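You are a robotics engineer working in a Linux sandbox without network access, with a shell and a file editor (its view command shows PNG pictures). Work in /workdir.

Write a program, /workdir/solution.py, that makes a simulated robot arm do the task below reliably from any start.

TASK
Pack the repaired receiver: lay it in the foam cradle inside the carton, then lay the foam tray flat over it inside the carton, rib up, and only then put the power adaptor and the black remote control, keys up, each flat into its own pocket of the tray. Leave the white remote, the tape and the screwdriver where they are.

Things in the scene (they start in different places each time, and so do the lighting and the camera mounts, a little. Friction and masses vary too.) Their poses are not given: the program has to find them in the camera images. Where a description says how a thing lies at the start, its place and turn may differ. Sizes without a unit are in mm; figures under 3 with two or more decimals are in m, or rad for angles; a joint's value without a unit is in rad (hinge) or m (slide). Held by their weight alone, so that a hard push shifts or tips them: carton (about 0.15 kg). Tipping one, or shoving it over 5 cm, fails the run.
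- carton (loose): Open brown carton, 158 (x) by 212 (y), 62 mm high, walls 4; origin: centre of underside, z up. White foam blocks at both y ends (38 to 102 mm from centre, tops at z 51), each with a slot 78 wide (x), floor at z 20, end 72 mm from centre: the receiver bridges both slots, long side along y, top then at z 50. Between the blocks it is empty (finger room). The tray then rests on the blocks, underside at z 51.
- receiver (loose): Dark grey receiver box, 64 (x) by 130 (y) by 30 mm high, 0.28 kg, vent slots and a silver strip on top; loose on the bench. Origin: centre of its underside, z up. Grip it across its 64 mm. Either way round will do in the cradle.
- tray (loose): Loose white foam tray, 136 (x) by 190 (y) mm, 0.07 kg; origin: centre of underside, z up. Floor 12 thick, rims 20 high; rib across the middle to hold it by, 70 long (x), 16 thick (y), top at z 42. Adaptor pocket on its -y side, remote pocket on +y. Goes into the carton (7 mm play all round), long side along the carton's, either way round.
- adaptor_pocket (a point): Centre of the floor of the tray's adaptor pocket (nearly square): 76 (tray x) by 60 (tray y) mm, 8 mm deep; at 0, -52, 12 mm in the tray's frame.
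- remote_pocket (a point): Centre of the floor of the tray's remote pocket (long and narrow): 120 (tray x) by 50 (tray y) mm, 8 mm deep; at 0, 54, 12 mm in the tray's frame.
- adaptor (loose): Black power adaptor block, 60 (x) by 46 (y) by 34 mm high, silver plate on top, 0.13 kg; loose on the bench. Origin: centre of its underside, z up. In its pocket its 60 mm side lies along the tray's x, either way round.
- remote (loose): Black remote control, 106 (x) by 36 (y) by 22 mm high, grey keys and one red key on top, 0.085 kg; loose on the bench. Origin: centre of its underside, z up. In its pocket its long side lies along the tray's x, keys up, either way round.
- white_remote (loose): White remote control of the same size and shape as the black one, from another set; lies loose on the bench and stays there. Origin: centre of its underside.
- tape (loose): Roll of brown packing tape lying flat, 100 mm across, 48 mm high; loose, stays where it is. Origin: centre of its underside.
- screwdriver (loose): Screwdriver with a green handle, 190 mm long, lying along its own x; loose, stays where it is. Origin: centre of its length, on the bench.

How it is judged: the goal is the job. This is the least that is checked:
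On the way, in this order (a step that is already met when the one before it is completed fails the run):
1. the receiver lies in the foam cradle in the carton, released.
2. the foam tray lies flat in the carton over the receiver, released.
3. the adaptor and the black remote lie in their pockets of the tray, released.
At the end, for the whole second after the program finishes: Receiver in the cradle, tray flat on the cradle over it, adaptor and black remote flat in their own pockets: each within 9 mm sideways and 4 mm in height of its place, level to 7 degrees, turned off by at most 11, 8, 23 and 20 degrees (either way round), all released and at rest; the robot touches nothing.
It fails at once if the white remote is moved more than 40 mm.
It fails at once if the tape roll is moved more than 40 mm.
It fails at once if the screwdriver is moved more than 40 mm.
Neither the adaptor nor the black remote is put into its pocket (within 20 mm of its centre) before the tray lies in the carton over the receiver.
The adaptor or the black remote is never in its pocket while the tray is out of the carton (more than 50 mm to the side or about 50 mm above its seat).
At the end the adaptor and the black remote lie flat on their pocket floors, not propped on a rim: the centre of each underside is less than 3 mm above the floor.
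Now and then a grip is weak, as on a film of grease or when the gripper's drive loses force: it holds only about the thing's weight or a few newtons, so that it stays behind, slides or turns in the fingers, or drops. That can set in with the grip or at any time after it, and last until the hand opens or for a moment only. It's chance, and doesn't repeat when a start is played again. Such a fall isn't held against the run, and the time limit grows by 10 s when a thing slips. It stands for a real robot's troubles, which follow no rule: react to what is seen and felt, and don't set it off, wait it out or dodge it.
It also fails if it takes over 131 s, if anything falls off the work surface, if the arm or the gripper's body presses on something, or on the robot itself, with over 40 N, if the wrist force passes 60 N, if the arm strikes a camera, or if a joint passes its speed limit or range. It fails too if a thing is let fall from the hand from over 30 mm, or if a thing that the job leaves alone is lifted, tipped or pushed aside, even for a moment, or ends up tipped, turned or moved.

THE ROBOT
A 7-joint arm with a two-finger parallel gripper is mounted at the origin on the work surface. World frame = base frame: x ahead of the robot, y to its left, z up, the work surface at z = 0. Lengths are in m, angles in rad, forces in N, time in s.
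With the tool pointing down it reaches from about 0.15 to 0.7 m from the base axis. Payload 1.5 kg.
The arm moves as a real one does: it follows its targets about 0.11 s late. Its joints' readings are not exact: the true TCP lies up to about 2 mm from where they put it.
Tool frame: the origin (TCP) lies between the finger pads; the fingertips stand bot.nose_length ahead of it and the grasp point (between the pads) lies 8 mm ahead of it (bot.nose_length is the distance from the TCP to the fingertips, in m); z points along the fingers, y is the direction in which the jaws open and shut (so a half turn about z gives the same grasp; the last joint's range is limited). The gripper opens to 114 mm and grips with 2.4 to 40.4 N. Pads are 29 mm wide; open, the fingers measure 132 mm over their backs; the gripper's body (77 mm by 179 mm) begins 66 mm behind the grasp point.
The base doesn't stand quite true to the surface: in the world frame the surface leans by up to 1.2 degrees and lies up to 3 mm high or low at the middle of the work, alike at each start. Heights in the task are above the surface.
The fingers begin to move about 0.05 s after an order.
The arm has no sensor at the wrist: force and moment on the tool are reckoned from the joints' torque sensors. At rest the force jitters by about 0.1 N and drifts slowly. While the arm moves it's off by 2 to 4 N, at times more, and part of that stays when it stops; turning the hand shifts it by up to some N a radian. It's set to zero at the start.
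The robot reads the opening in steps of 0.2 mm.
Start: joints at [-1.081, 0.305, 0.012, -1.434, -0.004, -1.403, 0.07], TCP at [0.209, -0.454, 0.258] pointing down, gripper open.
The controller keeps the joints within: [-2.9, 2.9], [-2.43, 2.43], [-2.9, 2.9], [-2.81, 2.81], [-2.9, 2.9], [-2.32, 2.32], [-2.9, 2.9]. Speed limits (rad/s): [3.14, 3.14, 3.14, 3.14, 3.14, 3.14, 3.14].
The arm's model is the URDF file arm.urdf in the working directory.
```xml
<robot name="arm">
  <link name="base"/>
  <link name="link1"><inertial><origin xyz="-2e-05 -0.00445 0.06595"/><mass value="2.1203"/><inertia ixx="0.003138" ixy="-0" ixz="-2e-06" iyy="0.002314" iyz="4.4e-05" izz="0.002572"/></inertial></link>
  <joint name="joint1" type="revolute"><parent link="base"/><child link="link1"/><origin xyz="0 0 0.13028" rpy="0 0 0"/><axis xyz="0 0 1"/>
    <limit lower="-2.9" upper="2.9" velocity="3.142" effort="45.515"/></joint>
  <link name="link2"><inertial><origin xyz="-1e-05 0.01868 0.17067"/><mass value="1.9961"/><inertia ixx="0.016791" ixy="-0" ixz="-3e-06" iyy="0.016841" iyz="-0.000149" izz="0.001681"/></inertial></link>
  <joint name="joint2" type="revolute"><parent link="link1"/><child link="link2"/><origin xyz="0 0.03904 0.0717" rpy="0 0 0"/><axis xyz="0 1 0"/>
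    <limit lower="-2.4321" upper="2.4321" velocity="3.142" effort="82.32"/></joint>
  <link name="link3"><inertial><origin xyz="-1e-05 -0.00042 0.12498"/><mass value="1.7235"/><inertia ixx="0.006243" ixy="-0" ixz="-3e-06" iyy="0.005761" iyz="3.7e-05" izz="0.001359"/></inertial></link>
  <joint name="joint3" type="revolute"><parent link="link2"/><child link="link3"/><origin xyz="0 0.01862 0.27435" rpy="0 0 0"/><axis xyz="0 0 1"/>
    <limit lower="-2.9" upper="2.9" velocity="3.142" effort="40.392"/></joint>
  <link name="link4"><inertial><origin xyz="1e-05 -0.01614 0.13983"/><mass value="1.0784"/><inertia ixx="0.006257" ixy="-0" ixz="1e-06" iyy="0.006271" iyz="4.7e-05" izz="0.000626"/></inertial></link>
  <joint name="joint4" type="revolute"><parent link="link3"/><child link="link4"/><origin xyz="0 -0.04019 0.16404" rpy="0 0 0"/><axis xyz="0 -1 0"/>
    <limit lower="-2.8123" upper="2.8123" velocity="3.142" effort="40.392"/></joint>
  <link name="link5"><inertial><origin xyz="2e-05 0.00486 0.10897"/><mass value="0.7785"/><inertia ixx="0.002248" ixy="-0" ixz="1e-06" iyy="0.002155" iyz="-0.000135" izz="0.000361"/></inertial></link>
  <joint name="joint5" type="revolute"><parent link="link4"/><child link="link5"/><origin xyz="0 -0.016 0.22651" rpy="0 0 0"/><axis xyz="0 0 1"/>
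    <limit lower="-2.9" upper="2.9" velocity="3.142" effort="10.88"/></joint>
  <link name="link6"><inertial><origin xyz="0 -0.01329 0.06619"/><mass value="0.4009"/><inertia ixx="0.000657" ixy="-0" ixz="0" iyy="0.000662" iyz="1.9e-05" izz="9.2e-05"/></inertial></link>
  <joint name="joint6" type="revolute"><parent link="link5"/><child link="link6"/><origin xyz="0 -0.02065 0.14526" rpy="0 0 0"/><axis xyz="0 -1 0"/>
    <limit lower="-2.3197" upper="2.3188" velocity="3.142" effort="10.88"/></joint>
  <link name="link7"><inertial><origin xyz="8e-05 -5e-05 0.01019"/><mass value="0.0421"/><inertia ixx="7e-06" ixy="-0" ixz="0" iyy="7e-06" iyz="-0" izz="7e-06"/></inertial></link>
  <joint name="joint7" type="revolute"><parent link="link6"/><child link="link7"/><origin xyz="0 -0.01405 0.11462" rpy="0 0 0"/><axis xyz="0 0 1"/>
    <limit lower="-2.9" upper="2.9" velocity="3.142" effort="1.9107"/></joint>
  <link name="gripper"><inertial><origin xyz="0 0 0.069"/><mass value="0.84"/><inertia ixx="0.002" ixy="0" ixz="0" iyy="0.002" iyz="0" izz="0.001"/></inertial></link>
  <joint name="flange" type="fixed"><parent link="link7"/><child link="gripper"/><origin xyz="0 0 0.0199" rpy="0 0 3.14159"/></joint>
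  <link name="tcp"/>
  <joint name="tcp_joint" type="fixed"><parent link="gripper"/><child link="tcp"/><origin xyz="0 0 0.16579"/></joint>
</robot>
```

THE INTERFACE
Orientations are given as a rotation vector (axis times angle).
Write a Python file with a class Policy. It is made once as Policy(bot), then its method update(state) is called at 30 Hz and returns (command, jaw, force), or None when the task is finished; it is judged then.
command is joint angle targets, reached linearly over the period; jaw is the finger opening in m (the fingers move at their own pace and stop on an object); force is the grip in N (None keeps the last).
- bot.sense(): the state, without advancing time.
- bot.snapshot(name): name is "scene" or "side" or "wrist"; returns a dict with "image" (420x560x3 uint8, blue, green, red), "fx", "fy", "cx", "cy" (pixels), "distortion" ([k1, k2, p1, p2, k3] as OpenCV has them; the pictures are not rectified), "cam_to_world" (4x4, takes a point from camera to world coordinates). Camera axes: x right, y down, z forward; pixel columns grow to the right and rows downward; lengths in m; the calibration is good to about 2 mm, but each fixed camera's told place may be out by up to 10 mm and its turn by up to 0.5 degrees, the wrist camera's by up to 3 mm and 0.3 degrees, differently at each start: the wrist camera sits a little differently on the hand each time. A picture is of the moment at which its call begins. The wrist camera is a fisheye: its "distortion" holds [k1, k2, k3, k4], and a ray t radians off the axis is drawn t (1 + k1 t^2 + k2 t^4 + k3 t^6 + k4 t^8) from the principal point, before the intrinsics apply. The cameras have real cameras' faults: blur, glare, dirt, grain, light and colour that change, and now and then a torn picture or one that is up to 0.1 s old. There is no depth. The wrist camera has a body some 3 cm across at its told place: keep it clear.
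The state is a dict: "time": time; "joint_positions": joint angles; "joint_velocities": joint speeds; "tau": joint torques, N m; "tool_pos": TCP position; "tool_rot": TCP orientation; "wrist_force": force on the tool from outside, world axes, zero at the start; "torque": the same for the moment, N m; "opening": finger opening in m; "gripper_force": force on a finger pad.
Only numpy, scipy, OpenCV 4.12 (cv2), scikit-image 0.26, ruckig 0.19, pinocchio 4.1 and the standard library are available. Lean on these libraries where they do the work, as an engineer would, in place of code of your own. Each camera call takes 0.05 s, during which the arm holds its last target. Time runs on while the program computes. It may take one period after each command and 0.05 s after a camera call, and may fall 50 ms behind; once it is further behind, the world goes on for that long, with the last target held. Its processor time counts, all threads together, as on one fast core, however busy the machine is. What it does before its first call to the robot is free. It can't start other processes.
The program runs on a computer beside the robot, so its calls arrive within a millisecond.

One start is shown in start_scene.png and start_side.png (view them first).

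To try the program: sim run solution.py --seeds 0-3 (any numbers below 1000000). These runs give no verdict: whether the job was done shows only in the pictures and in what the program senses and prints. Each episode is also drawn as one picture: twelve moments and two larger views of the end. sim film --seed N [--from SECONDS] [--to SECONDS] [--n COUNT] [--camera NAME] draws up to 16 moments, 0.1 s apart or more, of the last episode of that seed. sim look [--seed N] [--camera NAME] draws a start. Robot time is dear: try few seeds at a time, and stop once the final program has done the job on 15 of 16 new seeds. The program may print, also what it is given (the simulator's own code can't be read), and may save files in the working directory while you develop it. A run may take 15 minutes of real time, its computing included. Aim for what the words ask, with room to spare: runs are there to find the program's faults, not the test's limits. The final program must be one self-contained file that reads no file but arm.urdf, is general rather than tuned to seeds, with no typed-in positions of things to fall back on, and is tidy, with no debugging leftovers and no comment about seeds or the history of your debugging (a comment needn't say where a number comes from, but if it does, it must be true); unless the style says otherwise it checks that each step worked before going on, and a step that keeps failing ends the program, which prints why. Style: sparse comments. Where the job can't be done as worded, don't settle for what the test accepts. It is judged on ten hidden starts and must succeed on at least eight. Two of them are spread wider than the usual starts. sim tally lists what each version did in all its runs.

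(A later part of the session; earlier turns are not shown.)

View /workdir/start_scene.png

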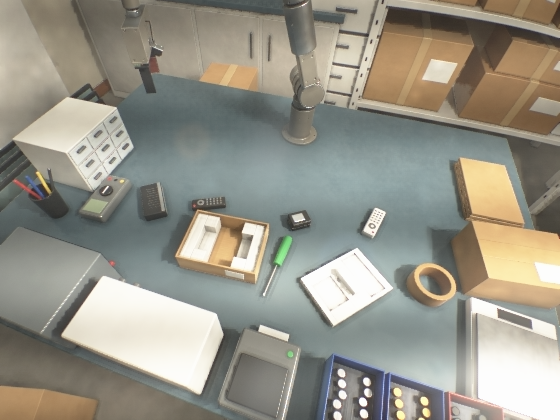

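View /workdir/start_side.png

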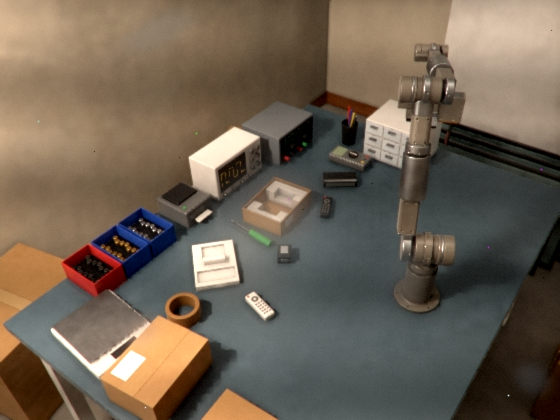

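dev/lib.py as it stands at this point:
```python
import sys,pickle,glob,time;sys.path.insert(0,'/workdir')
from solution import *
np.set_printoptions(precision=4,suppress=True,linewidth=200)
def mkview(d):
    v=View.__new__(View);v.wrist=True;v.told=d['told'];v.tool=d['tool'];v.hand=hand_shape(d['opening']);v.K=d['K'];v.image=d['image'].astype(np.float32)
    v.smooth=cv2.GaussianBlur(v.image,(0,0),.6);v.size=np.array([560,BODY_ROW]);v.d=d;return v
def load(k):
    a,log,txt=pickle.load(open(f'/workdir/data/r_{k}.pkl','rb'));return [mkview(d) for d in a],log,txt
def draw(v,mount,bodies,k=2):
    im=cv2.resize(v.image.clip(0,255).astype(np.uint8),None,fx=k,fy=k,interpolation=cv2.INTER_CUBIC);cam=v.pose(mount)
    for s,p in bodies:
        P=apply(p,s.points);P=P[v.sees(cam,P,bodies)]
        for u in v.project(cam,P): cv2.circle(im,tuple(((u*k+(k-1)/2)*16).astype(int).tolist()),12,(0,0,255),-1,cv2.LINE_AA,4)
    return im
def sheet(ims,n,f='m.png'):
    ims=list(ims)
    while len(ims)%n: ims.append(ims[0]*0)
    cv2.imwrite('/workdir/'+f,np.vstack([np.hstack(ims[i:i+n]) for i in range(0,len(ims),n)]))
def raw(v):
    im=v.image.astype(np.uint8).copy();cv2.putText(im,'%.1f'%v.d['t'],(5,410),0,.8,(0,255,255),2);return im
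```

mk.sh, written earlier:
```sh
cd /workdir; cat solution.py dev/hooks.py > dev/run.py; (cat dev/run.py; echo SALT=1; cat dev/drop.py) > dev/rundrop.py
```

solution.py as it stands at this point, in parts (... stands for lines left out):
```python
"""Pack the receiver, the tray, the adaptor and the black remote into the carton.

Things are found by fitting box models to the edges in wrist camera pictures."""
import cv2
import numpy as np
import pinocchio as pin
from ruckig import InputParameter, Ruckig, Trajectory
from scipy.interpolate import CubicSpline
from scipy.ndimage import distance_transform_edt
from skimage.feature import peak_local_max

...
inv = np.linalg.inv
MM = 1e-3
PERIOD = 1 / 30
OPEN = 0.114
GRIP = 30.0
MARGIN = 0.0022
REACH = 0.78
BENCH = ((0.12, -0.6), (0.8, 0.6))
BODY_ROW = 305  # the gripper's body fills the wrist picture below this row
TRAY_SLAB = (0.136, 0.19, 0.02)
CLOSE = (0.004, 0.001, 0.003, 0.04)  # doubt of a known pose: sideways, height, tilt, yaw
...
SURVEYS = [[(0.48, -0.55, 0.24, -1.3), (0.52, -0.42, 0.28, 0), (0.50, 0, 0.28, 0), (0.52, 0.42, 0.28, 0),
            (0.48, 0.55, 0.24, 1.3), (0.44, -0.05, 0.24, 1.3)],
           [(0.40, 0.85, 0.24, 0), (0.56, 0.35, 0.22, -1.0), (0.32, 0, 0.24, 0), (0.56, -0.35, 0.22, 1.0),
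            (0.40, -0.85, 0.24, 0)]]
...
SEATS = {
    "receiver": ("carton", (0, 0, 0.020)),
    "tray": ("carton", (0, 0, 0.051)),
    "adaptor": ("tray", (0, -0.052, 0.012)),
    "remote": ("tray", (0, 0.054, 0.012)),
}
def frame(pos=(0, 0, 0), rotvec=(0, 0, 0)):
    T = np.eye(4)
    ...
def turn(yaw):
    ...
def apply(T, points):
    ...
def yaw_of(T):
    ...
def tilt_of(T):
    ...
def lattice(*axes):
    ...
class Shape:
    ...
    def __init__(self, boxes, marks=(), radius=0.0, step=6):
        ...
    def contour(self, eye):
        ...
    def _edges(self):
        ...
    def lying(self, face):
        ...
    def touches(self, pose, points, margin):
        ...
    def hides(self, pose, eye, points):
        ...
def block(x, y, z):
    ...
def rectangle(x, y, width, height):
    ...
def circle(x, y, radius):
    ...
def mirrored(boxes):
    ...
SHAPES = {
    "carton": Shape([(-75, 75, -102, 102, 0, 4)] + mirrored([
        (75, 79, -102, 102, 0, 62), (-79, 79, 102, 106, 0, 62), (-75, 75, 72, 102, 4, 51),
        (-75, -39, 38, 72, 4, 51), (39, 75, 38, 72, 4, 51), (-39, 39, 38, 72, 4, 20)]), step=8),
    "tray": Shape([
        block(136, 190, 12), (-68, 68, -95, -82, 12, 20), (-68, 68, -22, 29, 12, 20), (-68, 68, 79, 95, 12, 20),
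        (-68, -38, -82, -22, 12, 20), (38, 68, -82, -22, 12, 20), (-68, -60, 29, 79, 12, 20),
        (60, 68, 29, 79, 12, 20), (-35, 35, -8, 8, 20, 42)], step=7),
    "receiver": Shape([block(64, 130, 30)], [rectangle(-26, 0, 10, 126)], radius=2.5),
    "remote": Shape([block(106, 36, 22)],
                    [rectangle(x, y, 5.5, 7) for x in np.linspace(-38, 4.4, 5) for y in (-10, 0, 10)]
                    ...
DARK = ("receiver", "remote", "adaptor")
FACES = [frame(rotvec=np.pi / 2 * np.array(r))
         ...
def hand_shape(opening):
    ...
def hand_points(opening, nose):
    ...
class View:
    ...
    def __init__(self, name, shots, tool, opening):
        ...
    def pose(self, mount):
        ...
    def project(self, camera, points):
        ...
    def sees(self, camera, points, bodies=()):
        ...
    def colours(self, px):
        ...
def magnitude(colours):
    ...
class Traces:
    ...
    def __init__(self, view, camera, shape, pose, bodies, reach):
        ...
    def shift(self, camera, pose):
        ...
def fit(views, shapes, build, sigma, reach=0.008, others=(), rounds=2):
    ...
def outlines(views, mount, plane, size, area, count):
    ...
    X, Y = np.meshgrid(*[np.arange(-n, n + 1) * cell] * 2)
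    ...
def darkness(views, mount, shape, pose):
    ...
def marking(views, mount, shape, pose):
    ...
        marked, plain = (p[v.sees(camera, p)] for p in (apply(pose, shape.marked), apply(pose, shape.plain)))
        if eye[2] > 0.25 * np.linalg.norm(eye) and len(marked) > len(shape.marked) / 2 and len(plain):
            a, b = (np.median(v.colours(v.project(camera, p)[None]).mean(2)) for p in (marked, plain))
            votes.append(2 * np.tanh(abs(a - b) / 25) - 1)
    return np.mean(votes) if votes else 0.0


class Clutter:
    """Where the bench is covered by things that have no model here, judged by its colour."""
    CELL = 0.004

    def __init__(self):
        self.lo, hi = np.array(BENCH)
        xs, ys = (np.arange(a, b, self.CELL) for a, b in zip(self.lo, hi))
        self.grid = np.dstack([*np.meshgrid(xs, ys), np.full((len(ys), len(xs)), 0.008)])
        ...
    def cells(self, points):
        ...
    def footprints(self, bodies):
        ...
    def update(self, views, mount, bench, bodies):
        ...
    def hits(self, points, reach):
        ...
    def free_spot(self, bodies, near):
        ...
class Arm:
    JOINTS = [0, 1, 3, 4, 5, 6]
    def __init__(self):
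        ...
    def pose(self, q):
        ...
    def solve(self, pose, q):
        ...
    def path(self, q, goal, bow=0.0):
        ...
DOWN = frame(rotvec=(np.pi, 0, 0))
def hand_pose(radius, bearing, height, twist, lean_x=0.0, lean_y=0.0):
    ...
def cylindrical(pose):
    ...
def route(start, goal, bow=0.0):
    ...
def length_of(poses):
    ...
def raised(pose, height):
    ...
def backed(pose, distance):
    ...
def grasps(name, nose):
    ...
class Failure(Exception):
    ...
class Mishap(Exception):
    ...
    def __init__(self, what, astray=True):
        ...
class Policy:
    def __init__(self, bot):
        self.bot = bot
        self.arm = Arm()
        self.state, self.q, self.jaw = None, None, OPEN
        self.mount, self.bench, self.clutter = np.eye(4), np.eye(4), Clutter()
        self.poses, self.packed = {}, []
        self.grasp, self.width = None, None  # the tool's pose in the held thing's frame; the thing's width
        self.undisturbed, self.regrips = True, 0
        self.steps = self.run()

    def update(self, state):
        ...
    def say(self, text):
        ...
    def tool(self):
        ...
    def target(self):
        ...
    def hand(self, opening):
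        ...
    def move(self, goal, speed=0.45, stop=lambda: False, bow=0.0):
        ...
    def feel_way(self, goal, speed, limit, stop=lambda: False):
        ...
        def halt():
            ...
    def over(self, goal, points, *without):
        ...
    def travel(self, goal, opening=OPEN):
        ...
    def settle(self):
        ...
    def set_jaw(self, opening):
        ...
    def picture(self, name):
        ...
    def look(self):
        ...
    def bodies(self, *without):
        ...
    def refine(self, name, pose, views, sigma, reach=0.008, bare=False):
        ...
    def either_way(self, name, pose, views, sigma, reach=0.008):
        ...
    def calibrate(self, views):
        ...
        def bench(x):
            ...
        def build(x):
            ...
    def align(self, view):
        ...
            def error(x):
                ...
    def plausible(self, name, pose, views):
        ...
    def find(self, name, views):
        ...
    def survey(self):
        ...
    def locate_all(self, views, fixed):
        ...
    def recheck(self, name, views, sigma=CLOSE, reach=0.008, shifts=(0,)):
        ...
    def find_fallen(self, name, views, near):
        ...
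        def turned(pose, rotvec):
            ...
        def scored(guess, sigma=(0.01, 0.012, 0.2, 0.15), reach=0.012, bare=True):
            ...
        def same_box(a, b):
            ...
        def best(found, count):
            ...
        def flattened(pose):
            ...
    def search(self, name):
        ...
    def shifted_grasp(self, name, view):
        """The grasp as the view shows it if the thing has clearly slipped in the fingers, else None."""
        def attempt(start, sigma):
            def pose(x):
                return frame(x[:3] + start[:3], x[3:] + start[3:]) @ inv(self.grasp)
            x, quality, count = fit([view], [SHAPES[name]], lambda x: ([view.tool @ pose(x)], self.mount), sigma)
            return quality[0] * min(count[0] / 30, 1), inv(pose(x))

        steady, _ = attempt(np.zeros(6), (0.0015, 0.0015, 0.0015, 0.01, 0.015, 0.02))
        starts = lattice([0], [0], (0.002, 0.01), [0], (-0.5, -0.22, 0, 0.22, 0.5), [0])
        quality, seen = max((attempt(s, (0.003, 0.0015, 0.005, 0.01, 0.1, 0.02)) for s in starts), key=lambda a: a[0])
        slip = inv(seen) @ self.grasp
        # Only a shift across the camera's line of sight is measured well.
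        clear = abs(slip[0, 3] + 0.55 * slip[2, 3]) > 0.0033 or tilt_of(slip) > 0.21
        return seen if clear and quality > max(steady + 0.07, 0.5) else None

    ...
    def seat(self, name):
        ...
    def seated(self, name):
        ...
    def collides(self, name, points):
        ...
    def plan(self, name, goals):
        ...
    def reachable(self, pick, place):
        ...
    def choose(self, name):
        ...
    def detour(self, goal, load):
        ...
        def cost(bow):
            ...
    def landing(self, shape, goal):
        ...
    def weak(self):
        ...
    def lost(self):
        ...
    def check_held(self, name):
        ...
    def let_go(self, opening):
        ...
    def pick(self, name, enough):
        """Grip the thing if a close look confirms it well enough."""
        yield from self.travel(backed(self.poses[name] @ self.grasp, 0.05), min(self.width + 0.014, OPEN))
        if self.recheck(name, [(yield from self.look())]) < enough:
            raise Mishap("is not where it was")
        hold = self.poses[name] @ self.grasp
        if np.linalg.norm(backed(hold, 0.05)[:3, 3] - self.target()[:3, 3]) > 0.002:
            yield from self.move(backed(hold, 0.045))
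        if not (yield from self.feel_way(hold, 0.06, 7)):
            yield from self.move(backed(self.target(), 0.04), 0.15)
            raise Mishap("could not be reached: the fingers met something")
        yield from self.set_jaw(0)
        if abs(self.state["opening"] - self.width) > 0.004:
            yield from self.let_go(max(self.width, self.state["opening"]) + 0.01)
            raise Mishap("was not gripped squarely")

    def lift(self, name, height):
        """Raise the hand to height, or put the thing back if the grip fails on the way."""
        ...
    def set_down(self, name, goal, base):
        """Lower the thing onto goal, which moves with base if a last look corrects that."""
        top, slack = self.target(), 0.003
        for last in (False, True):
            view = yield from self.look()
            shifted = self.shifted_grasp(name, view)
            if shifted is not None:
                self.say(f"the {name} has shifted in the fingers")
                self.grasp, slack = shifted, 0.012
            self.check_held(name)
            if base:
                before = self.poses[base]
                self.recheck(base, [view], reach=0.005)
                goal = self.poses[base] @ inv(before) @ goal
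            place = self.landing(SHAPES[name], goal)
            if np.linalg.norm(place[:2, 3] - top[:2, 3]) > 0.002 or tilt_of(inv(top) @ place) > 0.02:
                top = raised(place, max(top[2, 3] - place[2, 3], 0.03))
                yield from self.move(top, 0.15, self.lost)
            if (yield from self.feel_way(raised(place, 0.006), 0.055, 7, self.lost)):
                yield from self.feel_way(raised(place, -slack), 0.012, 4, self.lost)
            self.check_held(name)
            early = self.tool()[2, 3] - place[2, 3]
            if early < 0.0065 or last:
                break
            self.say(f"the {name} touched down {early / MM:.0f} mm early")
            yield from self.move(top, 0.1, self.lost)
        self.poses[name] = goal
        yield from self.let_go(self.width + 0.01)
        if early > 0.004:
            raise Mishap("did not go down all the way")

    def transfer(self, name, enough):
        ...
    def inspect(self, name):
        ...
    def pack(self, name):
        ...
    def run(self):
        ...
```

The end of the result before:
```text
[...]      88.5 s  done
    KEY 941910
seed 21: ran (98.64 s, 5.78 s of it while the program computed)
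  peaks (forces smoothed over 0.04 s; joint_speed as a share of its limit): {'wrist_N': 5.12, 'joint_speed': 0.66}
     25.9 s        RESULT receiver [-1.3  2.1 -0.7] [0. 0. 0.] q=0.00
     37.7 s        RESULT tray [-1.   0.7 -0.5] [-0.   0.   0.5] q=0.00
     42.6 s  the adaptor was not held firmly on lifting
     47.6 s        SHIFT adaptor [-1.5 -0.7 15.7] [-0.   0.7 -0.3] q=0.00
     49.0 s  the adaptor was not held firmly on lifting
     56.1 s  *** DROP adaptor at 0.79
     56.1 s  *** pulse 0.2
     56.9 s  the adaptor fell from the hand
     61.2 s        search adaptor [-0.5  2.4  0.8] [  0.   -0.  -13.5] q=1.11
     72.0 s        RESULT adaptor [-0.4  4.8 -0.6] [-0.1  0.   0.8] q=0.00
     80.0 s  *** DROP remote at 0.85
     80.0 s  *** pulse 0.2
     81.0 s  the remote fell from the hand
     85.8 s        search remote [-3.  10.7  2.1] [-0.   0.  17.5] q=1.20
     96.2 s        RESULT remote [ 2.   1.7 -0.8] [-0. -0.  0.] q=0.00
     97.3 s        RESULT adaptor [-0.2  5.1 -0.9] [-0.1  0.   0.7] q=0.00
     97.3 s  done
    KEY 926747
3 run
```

```bash
cd /workdir && cat > dev/t14.py <<'EOF'
from lib import *
V,log,txt=load(927705)
for t,s in txt:
    if t>80 or 14<t<25: print(round(t,1),s)
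ims=[]
for i,v in enumerate(V):
    t=v.d['t']
    if 14<t<24 or 83<t<118: print(i,round(t,1),v.d['opening'],v.tool[:3,3]);ims.append(raw(v)[120:330,140:420]);cv2.putText(ims[-1],f'{i} {t:.1f}',(3,15),0,.5,(0,255,255),1)
sheet([cv2.resize(i,None,fx=1.7,fy=1.7) for i in ims],4)
EOF
python3 -c "import sys;sys.path.insert(0,'dev');exec(open('dev/t14.py').read())"
```

View /workdir/m.png

```text
14.6       recheck receiver [-0.4  0.4 -1.6] [-0.  0. -0.] q=0.81
16.9       SHIFT receiver [-0.7  0.4  7.4] [-0.   3.4 -0.2] q=0.00
18.2 the receiver was not held firmly on lifting
19.7       recheck receiver [ 1.4 -1.5 -0.4] [ 0.  -0.   0.2] q=0.85
21.1       recheck receiver [-0.4  1.3 -0.8] [-0.  0. -0.] q=0.85
82.5       recheck carton [ 0.2 -0.  -0.6] [ 0.   0.1 -0.1] q=0.84
82.5       recheck tray [ 0.2 -0.2 -0. ] [-0.1 -0.1  0.1] q=0.77
82.5       search remote [-163.7 -105.4  -41.1] [  58.3 -170.2   -0.2] q=0.85
82.5       plan remote seat=False w=0.036 [ 0.  0. -1.] tilt=3.14
86.2       recheck remote [-3.3  0.1 -0. ] [0.  0.  0.2] q=0.64
88.7       SHIFT remote [-0.6 -0.9  9.3] [ 0.  -1.5 -0.5] q=0.00
90.1 the remote was not held firmly on lifting
91.4       recheck remote [0.7 1.2 0.2] [-0.   0.  -0.4] q=0.72
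91.4       plan remote seat=False w=0.036 [ 0.  0. -1.] tilt=3.14
93.5       recheck remote [-1.   0.5 -0. ] [0.  0.  0.1] q=0.65
95.8       SHIFT remote [-0.7 -0.9  9.2] [ 0.  -1.2 -0.5] q=0.00
97.2 the remote was not held firmly on lifting
98.5       recheck remote [0.6 1.3 0.1] [-0.   0.  -0.7] q=0.73
98.5       plan remote seat=False w=0.036 [ 0.  0. -1.] tilt=3.14
100.5       recheck remote [-0.7  0.5 -0.1] [ 0.  0. -0.] q=0.67
102.7       SHIFT remote [-0.7 -0.9  9.2] [ 0.  -1.1 -0.5] q=0.00
104.1 the remote was not held firmly on lifting
105.4       recheck remote [0.6 1.1 0. ] [-0.   0.  -0.3] q=0.71
105.4       plan remote seat=False w=0.036 [ 0.  0. -1.] tilt=3.14
107.1       recheck remote [-0.6  0.4 -0. ] [ 0.   0.  -0.1] q=0.67
111.1       SHIFT remote [0.1 0.8 3.7] [  0.  -28.4  -0.5] q=0.00
111.1 the remote has shifted in the fingers
114.2 the remote touched down 19 mm early
119.0 the remote did not go down all the way
124.1       recheck carton [ 0.6 -0.1  1. ] [-0.   0.1 -0. ] q=0.79
124.1       recheck tray [-0.2 -0.1 -0.7] [-0.  -0.1 -0.1] q=0.76
124.1       search remote [ -97.3 -105.9  -20.4] [59.8 60.  74.6] q=0.80
130.0       recheck carton [-0.5 -0.  -0.7] [-0.   0.1 -0.1] q=0.79
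130.0       recheck tray [0.3 0.1 0.1] [ 0.  -0.2 -0. ] q=0.73
130.0       search remote [-216.4 -178.4  -37.5] [  14.  -178.9   -0.1] q=0.92
130.0       plan remote seat=False w=0.106 [ -0. -19.   0.] tilt=2.09
137.6       recheck remote [-3.5 -1.6  1.1] [-0.  -0.  -0.9] q=0.62
7 14.6 0.077903 [ 0.4336 -0.003   0.074 ]
8 16.9 0.063798 [ 0.4323 -0.003   0.0363]
9 19.7 0.113925 [ 0.4333 -0.0035  0.1398]
10 21.1 0.077903 [ 0.4342 -0.0013  0.0719]
11 23.3 0.063798 [ 0.4321 -0.0021  0.0351]
35 86.2 0.049909999999999996 [0.3716 0.2373 0.073 ]
36 88.7 0.035805 [0.3737 0.2392 0.037 ]
37 91.4 0.111538 [0.3738 0.2397 0.1397]
38 93.5 0.049909999999999996 [0.3734 0.2395 0.0731]
39 95.8 0.035805 [0.3734 0.2408 0.0368]
40 98.5 0.111538 [0.3737 0.241  0.1397]
41 100.5 0.049909999999999996 [0.3733 0.2415 0.0733]
42 102.7 0.035805 [0.3726 0.2426 0.0368]
43 105.4 0.111538 [0.3728 0.243  0.1397]
44 107.1 0.049909999999999996 [0.3726 0.2431 0.0734]
45 111.1 0.035805 [0.3044 0.1768 0.1389]
46 116.0 0.035805 [0.3019 0.1758 0.1379]
```

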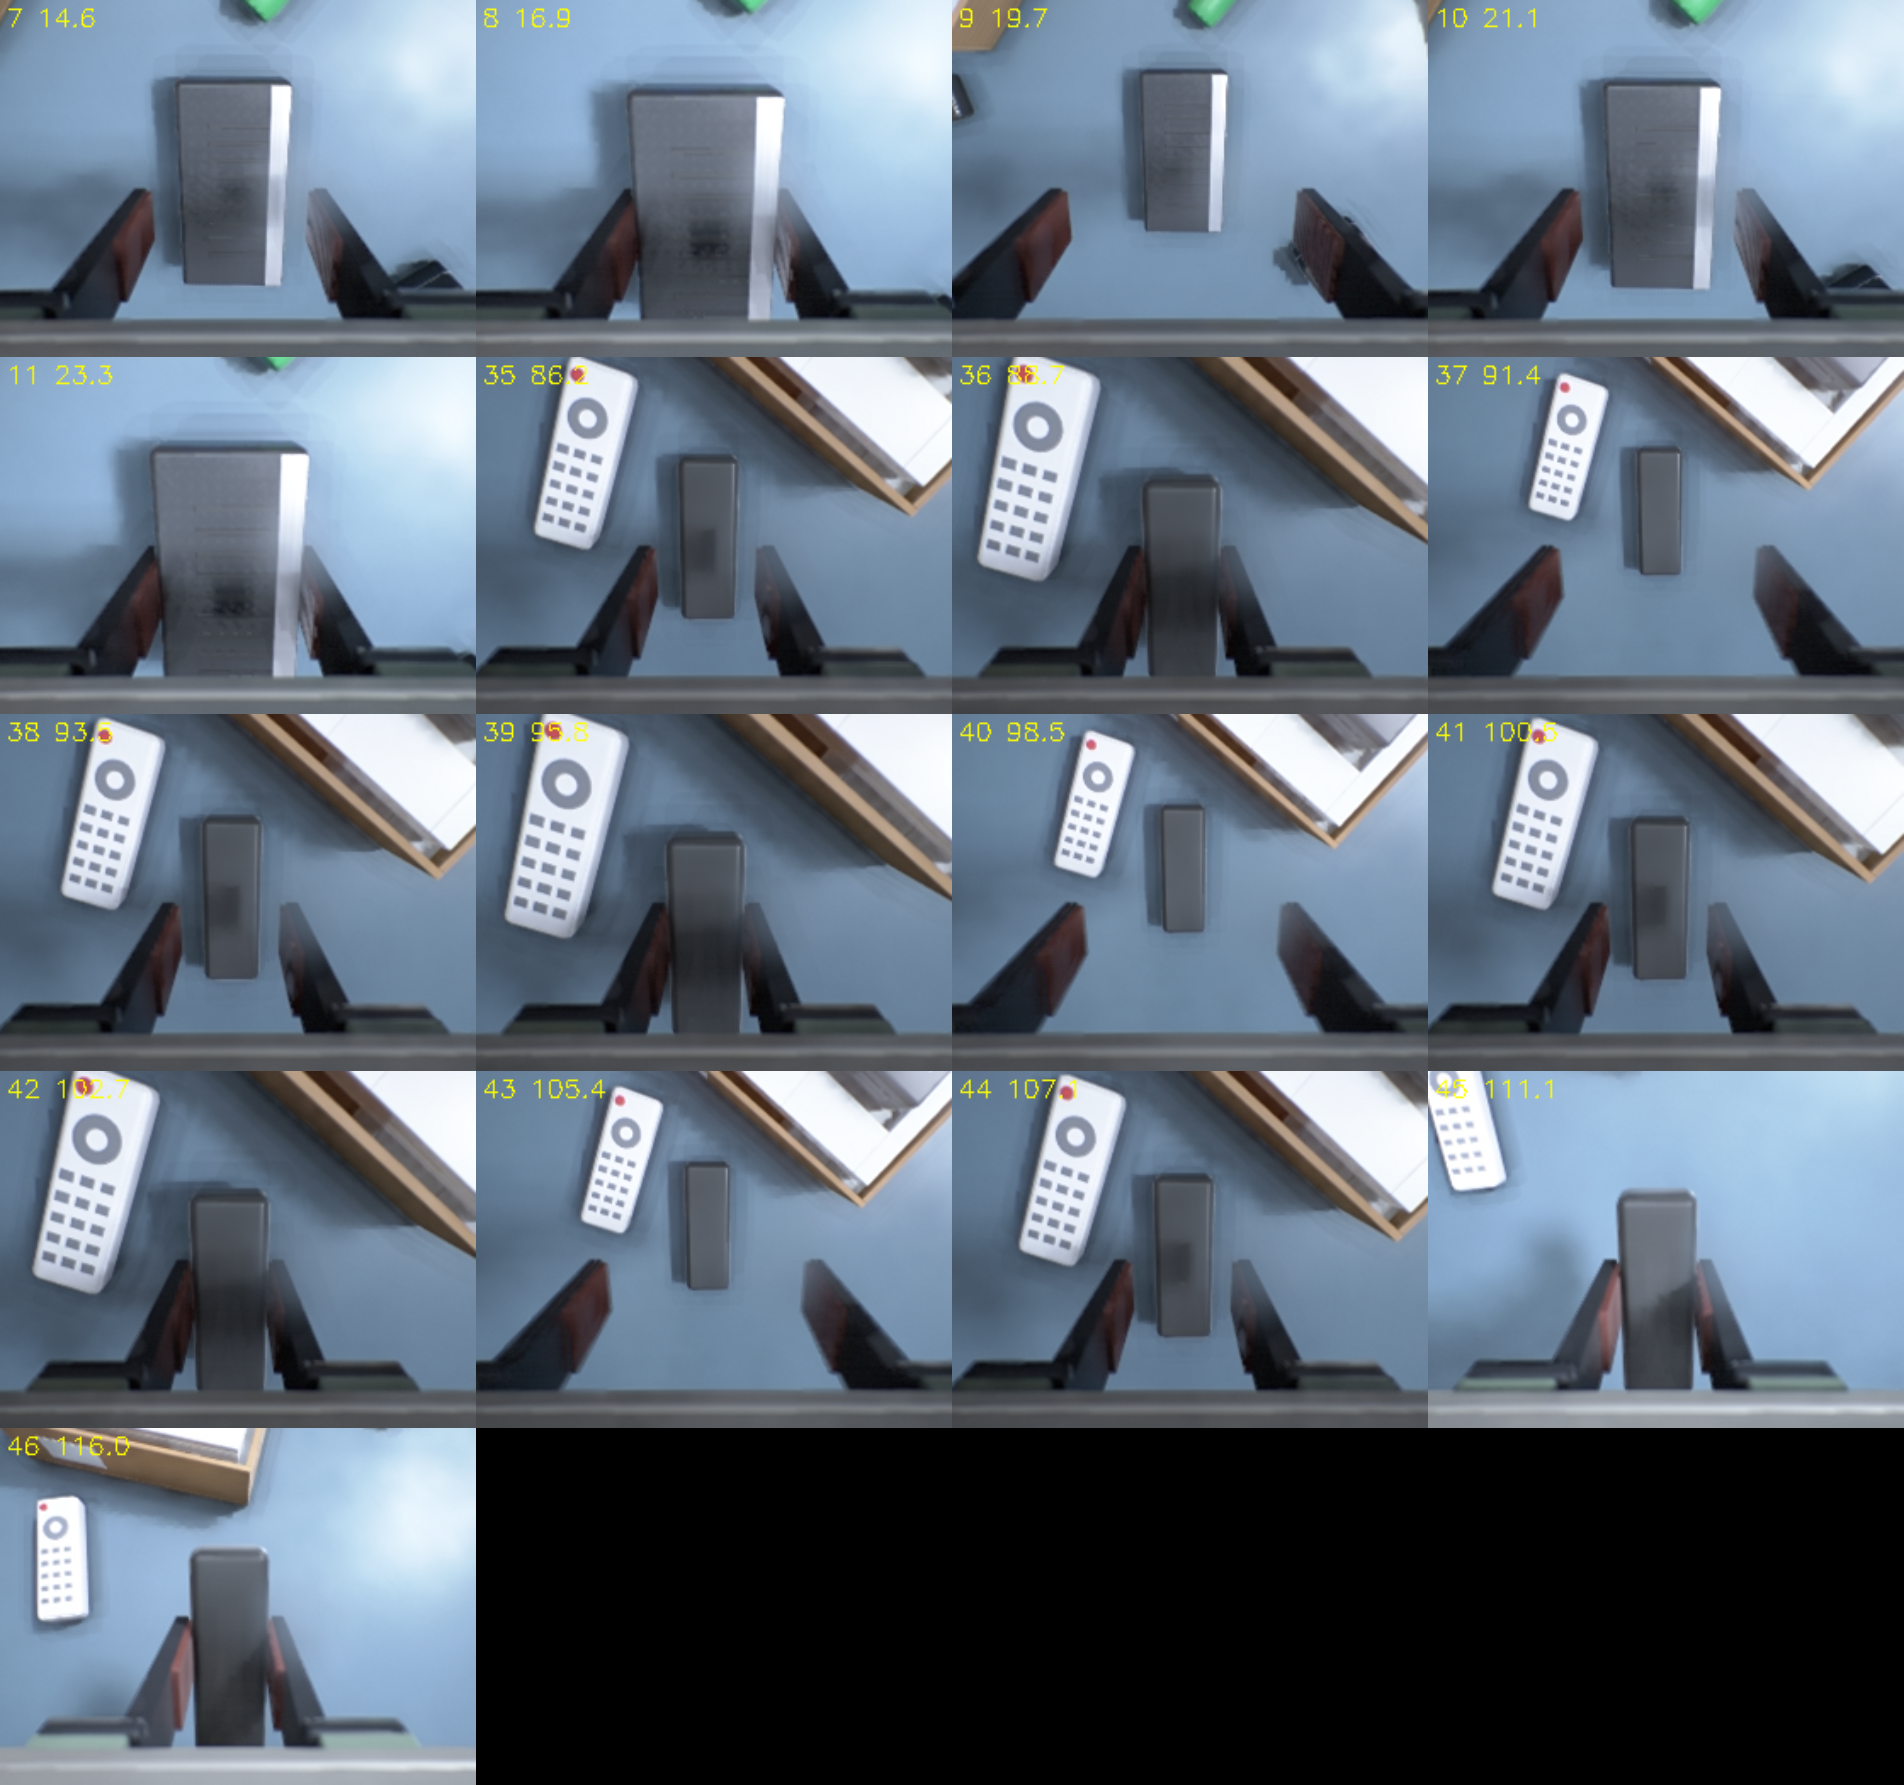

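```bash
cd /workdir && cat > dev/t15.py <<'EOF'
from lib import *
import copy,os
def share(ref,view,mount,shape,pose):
    later=copy.copy(ref);later.smooth=view.smooth
    a,b=(Traces(v,ref.pose(mount),shape,pose,[(shape,pose)],.003) for v in (ref,later))
    w=a.strength[:,0]*(np.abs(a.normal[:,1])>.7)
    same=((np.abs(b.where-a.where[:,:1])<.8)&(b.strength>.4*a.strength[:,:1])).any(1)
    return w@same/(w.sum()+1e-6),w.sum()
W={'receiver':.064,'tray':.016,'adaptor':.046,'remote':.036}
out=[]
for f in sorted(glob.glob('data/r_*.pkl'),key=os.path.getmtime)[-19:]:
    k=f[7:-4];V,log,txt=load(k)
    for a,b in zip(V,V[1:]):
        n=[n for n,w in W.items() if abs(a.d['opening']-w)<.002 and b.d['opening']<w+.002 and n in a.d['poses']]
        if not n or a.tool[2,3]>.11 or b.d['t']-a.d['t']>6: continue
        n=n[0];pose=raised(a.d['poses'][n],.015)
        if np.linalg.norm(pose[:2,3]-a.tool[:2,3])>.04: continue
        s,w=share(a,b,a.d['mount'],SHAPES[n],pose)
        ev=[x.strip()[:60] for t,x in txt if a.d['t']<t<b.d['t']+.5 and ('SHIFT' in x or 'pulse' in x)]
        ev+=[x.strip()[:60] for t,x in txt if b.d['t']<t<b.d['t']+5 and ('go down' in x or 'early' in x)]
        fmin=min(st['gripper_force'] for st,_,_ in log if a.d['t']<st['time']<b.d['t'])
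        out.append((n,round(s,2),round(w),k,round(a.d['t']),round(fmin),ev))
for o in sorted(out): print(*o)
EOF
python3 -c "import sys;sys.path.insert(0,'dev');exec(open('dev/t15.py').read())"
```

```text
adaptor 0.07 39 926747 54 0 ['*** pulse 0.2']
adaptor 0.39 26 952564 70 30 ['the adaptor did not go down all the way']
adaptor 0.41 15 932150 40 30 ['early adaptor [ 0.  -0.1  0.5] [-0.  0. -0.] q=0.00 f=30']
adaptor 0.43 23 944638 41 30 ['early adaptor [-0.1  0.2  0.2] [-0.  -0.   0.1] q=0.00 f=30']
adaptor 0.5 16 929522 56 30 ['early adaptor [ 0. -0.  0.] [-0.  0.  0.] q=0.00 f=30']
adaptor 0.56 28 962740 40 30 ['early adaptor [-0.  -0.1  0.1] [-0.  0. -0.] q=0.00 f=30']
adaptor 0.65 42 932694 42 30 ['early adaptor [-0.   0.2 -0.2] [-0.  0. -0.] q=0.00 f=30']
adaptor 0.7 41 930078 51 30 ['early adaptor [ 0.  -0.   1.3] [ 0.  0. -0.] q=0.00 f=30']
adaptor 0.75 44 942648 58 30 ['early adaptor [0.  0.1 2.4] [-0.  0. -0.] q=0.00 f=31']
adaptor 0.76 44 949198 42 30 ['early adaptor [0.  0.2 0. ] [-0.  0. -0.] q=0.00 f=30']
adaptor 0.77 40 935207 56 30 ['early adaptor [0.1 0.1 1.4] [0. 0. 0.] q=0.00 f=30']
adaptor 0.85 39 938072 41 30 []
adaptor 0.88 44 927705 59 30 []
adaptor 0.95 35 920988 41 30 ['early adaptor [-0.  -0.2  0.7] [-0.  0. -0.] q=0.00 f=30']
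receiver 0.06 19 938072 17 0 ['*** pulse 0.05', 'SHIFT receiver [ 1.1  1.8 18.8] [ -0.  -18.2   0.7] q=0.00']
receiver 0.1 9 954957 31 30 []
receiver 0.12 17 941910 18 0 ['*** pulse 0.2', 'SHIFT receiver [ 4.9 -2.2 13.6] [  0.  -23.6  -0.5] q=0.00']
receiver 0.15 20 929522 35 30 ['early receiver [-0.1  0.1  0.4] [-0. -0. -0.] q=0.00 f=30']
receiver 0.34 13 926867 18 30 ['early receiver [-0.  0.  2.] [-0.  0.  0.] q=0.00 f=30']
receiver 0.36 14 920988 18 30 ['early receiver [-0.   0.1  0.8] [ 0. -0. -0.] q=0.00 f=30']
receiver 0.49 21 930078 18 30 ['early receiver [-0.   0.1  0.9] [-0.   0.  -0.1] q=0.00 f=30']
receiver 0.74 20 932150 17 30 ['early receiver [-0.1 -0.   0.9] [-0. -0. -0.] q=0.00 f=30']
receiver 0.77 22 941910 31 30 []
receiver 0.78 18 937140 17 30 []
receiver 0.78 21 927705 23 30 []
receiver 0.84 12 939863 17 30 []
receiver 0.85 14 944638 17 30 ['early receiver [-0.1 -0.   0.6] [-0. -0. -0.] q=0.00 f=30']
receiver 0.85 15 942648 18 30 ['early receiver [0.  0.  0.4] [-0. -0. -0.] q=0.00 f=30']
receiver 0.88 20 926747 18 30 []
receiver 0.9 19 932694 17 30 ['early receiver [ 0.   0.  -0.2] [-0.  0. -0.] q=0.00 f=30']
receiver 0.91 17 949198 17 30 ['early receiver [-0.1  0.   0.9] [ 0. -0. -0.] q=0.00 f=30']
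receiver 0.97 21 935207 23 30 ['early receiver [ 0.  -0.1  3. ] [ 0.  0. -0.] q=0.00 f=30']
receiver 0.99 17 952564 18 30 []
receiver 1.0 19 962740 16 30 ['early receiver [-0.1  0.   0.3] [ 0. -0. -0.] q=0.00 f=30']
remote 0.06 50 926747 77 0 ['*** pulse 0.2']
remote 0.07 54 938072 58 0 ['*** pulse 0.2']
remote 0.16 49 937140 51 0 ['*** pulse 0.05']
remote 0.41 39 926867 55 30 ['early remote [-0.3 -0.5  1.7] [ 0.  0. -0.] q=0.00 f=30']
remote 0.66 29 952564 86 30 []
remote 0.74 56 937140 64 30 []
remote 0.76 54 932694 55 30 ['early remote [ 0.1  0.1 -0.5] [-0.   0.  -0.1] q=0.00 f=30']
remote 0.82 50 941910 78 30 []
remote 0.83 56 930078 69 30 ['early remote [0.  0.1 1.7] [0. 0. 0.] q=0.00 f=30']
remote 0.84 47 954957 81 24 []
remote 0.84 61 949198 54 30 ['early remote [0.  0.2 0.5] [-0.   0.  -0.2] q=0.00 f=30']
remote 0.85 47 932150 56 30 ['early remote [-0.   0.3  1.9] [-0.   0.  -0.2] q=0.00 f=30']
remote 0.87 59 944638 53 30 ['early remote [0.1 0.  1.7] [-0.  0. -0.] q=0.00 f=30']
remote 0.88 51 962740 51 30 ['early remote [0.  0.  0.8] [ 0.  0. -0.] q=0.00 f=30']
remote 0.89 54 920988 53 30 ['early remote [0.1 0.2 1.1] [-0.  0. -0.] q=0.00 f=30']
tray 0.29 79 926867 30 30 ['early tray [ 0.   0.  -1.4] [-0.  0.  0.] q=0.00 f=30']
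tray 0.33 90 937140 29 30 []
tray 0.45 89 941910 41 30 []
tray 0.56 85 938072 29 30 []
tray 0.6 92 935207 34 0 []
tray 0.6 93 926747 31 30 []
tray 0.65 85 962740 28 30 ['early tray [ 0.  -0.  -0.2] [0. 0. 0.] q=0.00 f=30']
tray 0.65 95 944638 29 30 ['early tray [ 0.   0.  -0.4] [0. 0. 0.] q=0.00 f=30']
tray 0.7 85 942648 30 30 ['early tray [-0.  -0.2 -0.5] [ 0.  0. -0.] q=0.00 f=30']
tray 0.74 86 927705 48 30 []
tray 0.75 93 949198 30 30 ['early tray [-0.  0. -0.] [0. 0. 0.] q=0.00 f=30']
tray 0.76 95 920988 30 30 ['early tray [ 0.1 -0.   0.1] [-0.  0. -0.] q=0.00 f=30']
tray 0.76 97 930078 29 30 ['early tray [ 0.5 -0.2 -4.9] [ 0.   0.1 -0.2] q=0.00 f=30', 'the tray did not go down all the way']
tray 0.82 84 932150 29 30 ['early tray [-0.   0.  -0.2] [ 0. -0.  0.] q=0.00 f=30']
tray 0.82 89 954957 44 30 []
tray 0.82 91 929522 46 30 ['early tray [0.1 0.1 0. ] [-0.  0.  0.] q=0.00 f=30']
tray 0.83 90 952564 47 30 []
tray 0.87 88 932694 30 30 ['early tray [ 0.1  0.  -0.2] [ 0.  0. -0.] q=0.00 f=30']
tray 0.99 85 939863 40 30 []
```

```bash
cd /workdir && python3 - <<'EOF'
s=open('solution.py').read()
def rep(a,b):
    global s
    assert s.count(a)==1,a
    s=s.replace(a,b)
rep('import cv2\n','import copy\n\nimport cv2\n')
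rep('''class Clutter:
''','''def unmoved(before, now, mount, shape, pose):
    """Whether the crosswise edges of a thing, at pose in one view, are on the same pixels in a later one."""
    later = copy.copy(before)
    later.smooth = now.smooth
    a, b = (Traces(v, before.pose(mount), shape, pose, [(shape, pose)], 0.003) for v in (before, later))
    if not a.count:
        return False
    weight = a.strength[:, 0] * (np.abs(a.normal[:, 1]) > 0.7)
    same = ((np.abs(b.where - a.where[:, :1]) < 0.8) & (b.strength > 0.4 * a.strength[:, :1])).any(1)
    return weight @ same > 0.45 * weight.sum()


class Clutter:
''')
rep('''        self.undisturbed, self.regrips = True, 0
''','''        self.gripped = None  # a view of the thing in that grasp
        self.undisturbed, self.regrips = True, 0
''')
rep('''        steady, _ = attempt(''','''        if unmoved(self.gripped, view, self.mount, SHAPES[name], self.gripped.tool @ inv(self.grasp)):
            return None
        steady, _ = attempt(''')
rep('''            raise Mishap("was not gripped squarely")
''','''            raise Mishap("was not gripped squarely")
        self.gripped = self.picture("wrist")
        yield
''')
rep("self.grasp, slack = shifted, 0.012","self.grasp, self.gripped, slack = shifted, view, 0.012")
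open('solution.py','w').write(s)
EOF
awk 'length>120' solution.py; sh dev/mk.sh; sim run dev/rundrop.py --seeds 15,18,23,24 > out.txt; grep -v -e recheck -e "in place" -e printed -e drawn out.txt
```

```text
seed 15: ran (117.37 s, 7.94 s of it while the program computed)
  peaks (forces smoothed over 0.04 s; joint_speed as a share of its limit): {'wrist_N': 4.55, 'joint_speed': 0.66}
     24.3 s        RESULT receiver [ 1.4 -0.4  0.2] [ 0.  -0.   0.5] q=0.00
     31.6 s  *** DROP tray at 0.55
     31.6 s  *** pulse 0.2
     32.0 s  the tray fell from the hand
     36.1 s        search tray [ 1.8 -0.  14.8] [ 0.  -0.  -0.5] q=0.39
     41.8 s        search tray [ 72.6 153.2 -10.9] [-24.6   0.3  -1.9] q=0.77
     53.4 s        RESULT tray [ 0.6 -0.6 -0.3] [0.1 0.  0.5] q=0.00
     65.5 s        RESULT adaptor [ 0.8  0.7 -0.6] [ 0.  -0.   0.3] q=0.00
     71.5 s  *** DROP remote at 0.25
     71.5 s  *** pulse 0.2
     71.9 s  the remote fell from the hand
     76.0 s        search remote [-172.3  -65.7  -42.9] [-17.3 179.1  -0.2] q=0.87
     82.5 s        search remote [-172.8  -65.2  -41.1] [179.2  16.6  -0.2] q=0.82
     82.5 s        plan remote seat=False w=0.106 [-0. 11. -8.] tilt=2.62
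     99.1 s        plan remote seat=True w=0.106 [ 0. 14. 35.] tilt=0.52
    114.9 s        RESULT remote [2.2 1.  0.4] [-0.  -0.  -0.2] q=0.00
    116.0 s        RESULT adaptor [ 1.4 -0.4 -0.5] [ 0.  -0.   0.4] q=0.00
    116.0 s  done
    KEY 927705
seed 18: stopped at 131.01 s: out of time (131.01 s, 19.42 s of it while the program computed)
  peaks (forces smoothed over 0.04 s; joint_speed as a share of its limit): {'wrist_N': 37.43, 'joint_speed': 0.67}
     24.3 s        RESULT receiver [ 0.5 -0.2  0.1] [ 0.  -0.1  0.5] q=0.00
     30.8 s  *** DROP tray at 0.35
     30.8 s  *** pulse 0.2
     31.2 s  the tray fell from the hand
     35.5 s        search tray [  52.2 -273.5  -37.2] [-7.6 -1.5 20.8] q=0.85
     47.3 s        RESULT tray [-0.  -0.4 -0.3] [-0.  -0.1  0.4] q=0.00
     59.5 s        RESULT adaptor [ 0.2 -1.6 -0.4] [ 0.   0.  -0.1] q=0.00
     65.6 s  *** DROP remote at 0.31
     65.6 s  *** pulse 0.05
     65.8 s  the remote fell from the hand
     70.5 s        search remote [ 64.2 100.1 -40.6] [-19.4 178.9   0.3] q=0.89
     76.3 s        search remote [ 63.5  97.8 -31. ] [-21.  178.7   0.3] q=0.72
     76.3 s        plan remote seat=False w=0.036 [-8. -0.  6.] tilt=2.09
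     85.7 s  the remote could not be reached: the fingers met something
     91.5 s        search remote [ 62.5 104.  -45.6] [ -13.3  120.7 -120.3] q=0.82
     98.0 s        search remote [ 64.   97.  -30.4] [-22.4 178.5   0.3] q=0.74
     98.0 s        plan remote seat=False w=0.036 [-8. -0.  6.] tilt=2.09
    104.3 s  the remote could not be reached: the fingers met something
    110.0 s        search remote [ 62.4 103.6 -46. ] [ -12.7  121.1 -120.5] q=0.83
    115.7 s        search remote [ 64.   97.1 -30.2] [-178.4  -22.3   -0.2] q=0.74
    115.7 s        plan remote seat=False w=0.036 [8. 0. 6.] tilt=2.09
    122.2 s  the remote could not be reached: the fingers met something
    127.9 s        search remote [ 62.6 104.1 -45.4] [ -13.2  120.8 -120.3] q=0.83
seed 23: ran (34.13 s, 8.05 s of it while the program computed)
  peaks (forces smoothed over 0.04 s; joint_speed as a share of its limit): {'wrist_N': 4.09, 'joint_speed': 0.66}
     19.0 s  *** DROP receiver at 0.19
     19.0 s  *** pulse 0.2
     19.3 s  the receiver fell from the hand
     23.3 s        search receiver [109.3  43.4  18.5] [-0.1  0.   0.2] q=0.91
     28.8 s        search receiver [124.6  51.4 -19.9] [-0.1 -0.  -4.3] q=1.09
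     28.8 s  stopped: the receiver lies where the hand can't take it
    KEY 931103
seed 24: ran (104.67 s, 10.91 s of it while the program computed)
  peaks (forces smoothed over 0.04 s; joint_speed as a share of its limit): {'wrist_N': 4.79, 'joint_speed': 0.67}
     10.5 s  not sure of the tray
     37.1 s        RESULT receiver [-0.2 -0.7  0. ] [-0.   0.1 -1. ] q=0.00
     47.8 s        RESULT tray [-0.7  0.1  0.4] [-0.  -0.1  0.3] q=0.00
     55.4 s  *** DROP adaptor at 0.28
     55.4 s  *** pulse 0.05
     55.6 s  the adaptor fell from the hand
     60.2 s        search adaptor [ 288.8 -150.4  -63.6] [ 0.   0.1 61. ] q=0.97
     65.6 s        search adaptor [ 288.9 -149.9  -63.3] [-0.1 -0.1 60.6] q=0.99
     79.0 s        RESULT adaptor [-1.2 -1.8 -0.1] [0.  0.  0.5] q=0.00
     86.0 s  *** DROP remote at 0.98
     86.0 s  *** pulse 0.05
     86.6 s        SHIFT remote [ 0.3  0.4 10.6] [-0.  -0.6 -0.3] q=0.00
     86.6 s  the remote has shifted in the fingers
     86.6 s  the remote fell from the hand
     91.2 s        search remote [-5.1 -4.3 -3.8] [-0.  -0.  -2.7] q=1.24
    102.2 s        RESULT remote [-1.1 -1.1 -0.2] [-0.1  0.   0.5] q=0.00
    103.4 s        RESULT adaptor [-0.8 -1.6 -0.4] [0.  0.  0.4] q=0.00
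    103.4 s  done
    KEY 940839
4 run
```

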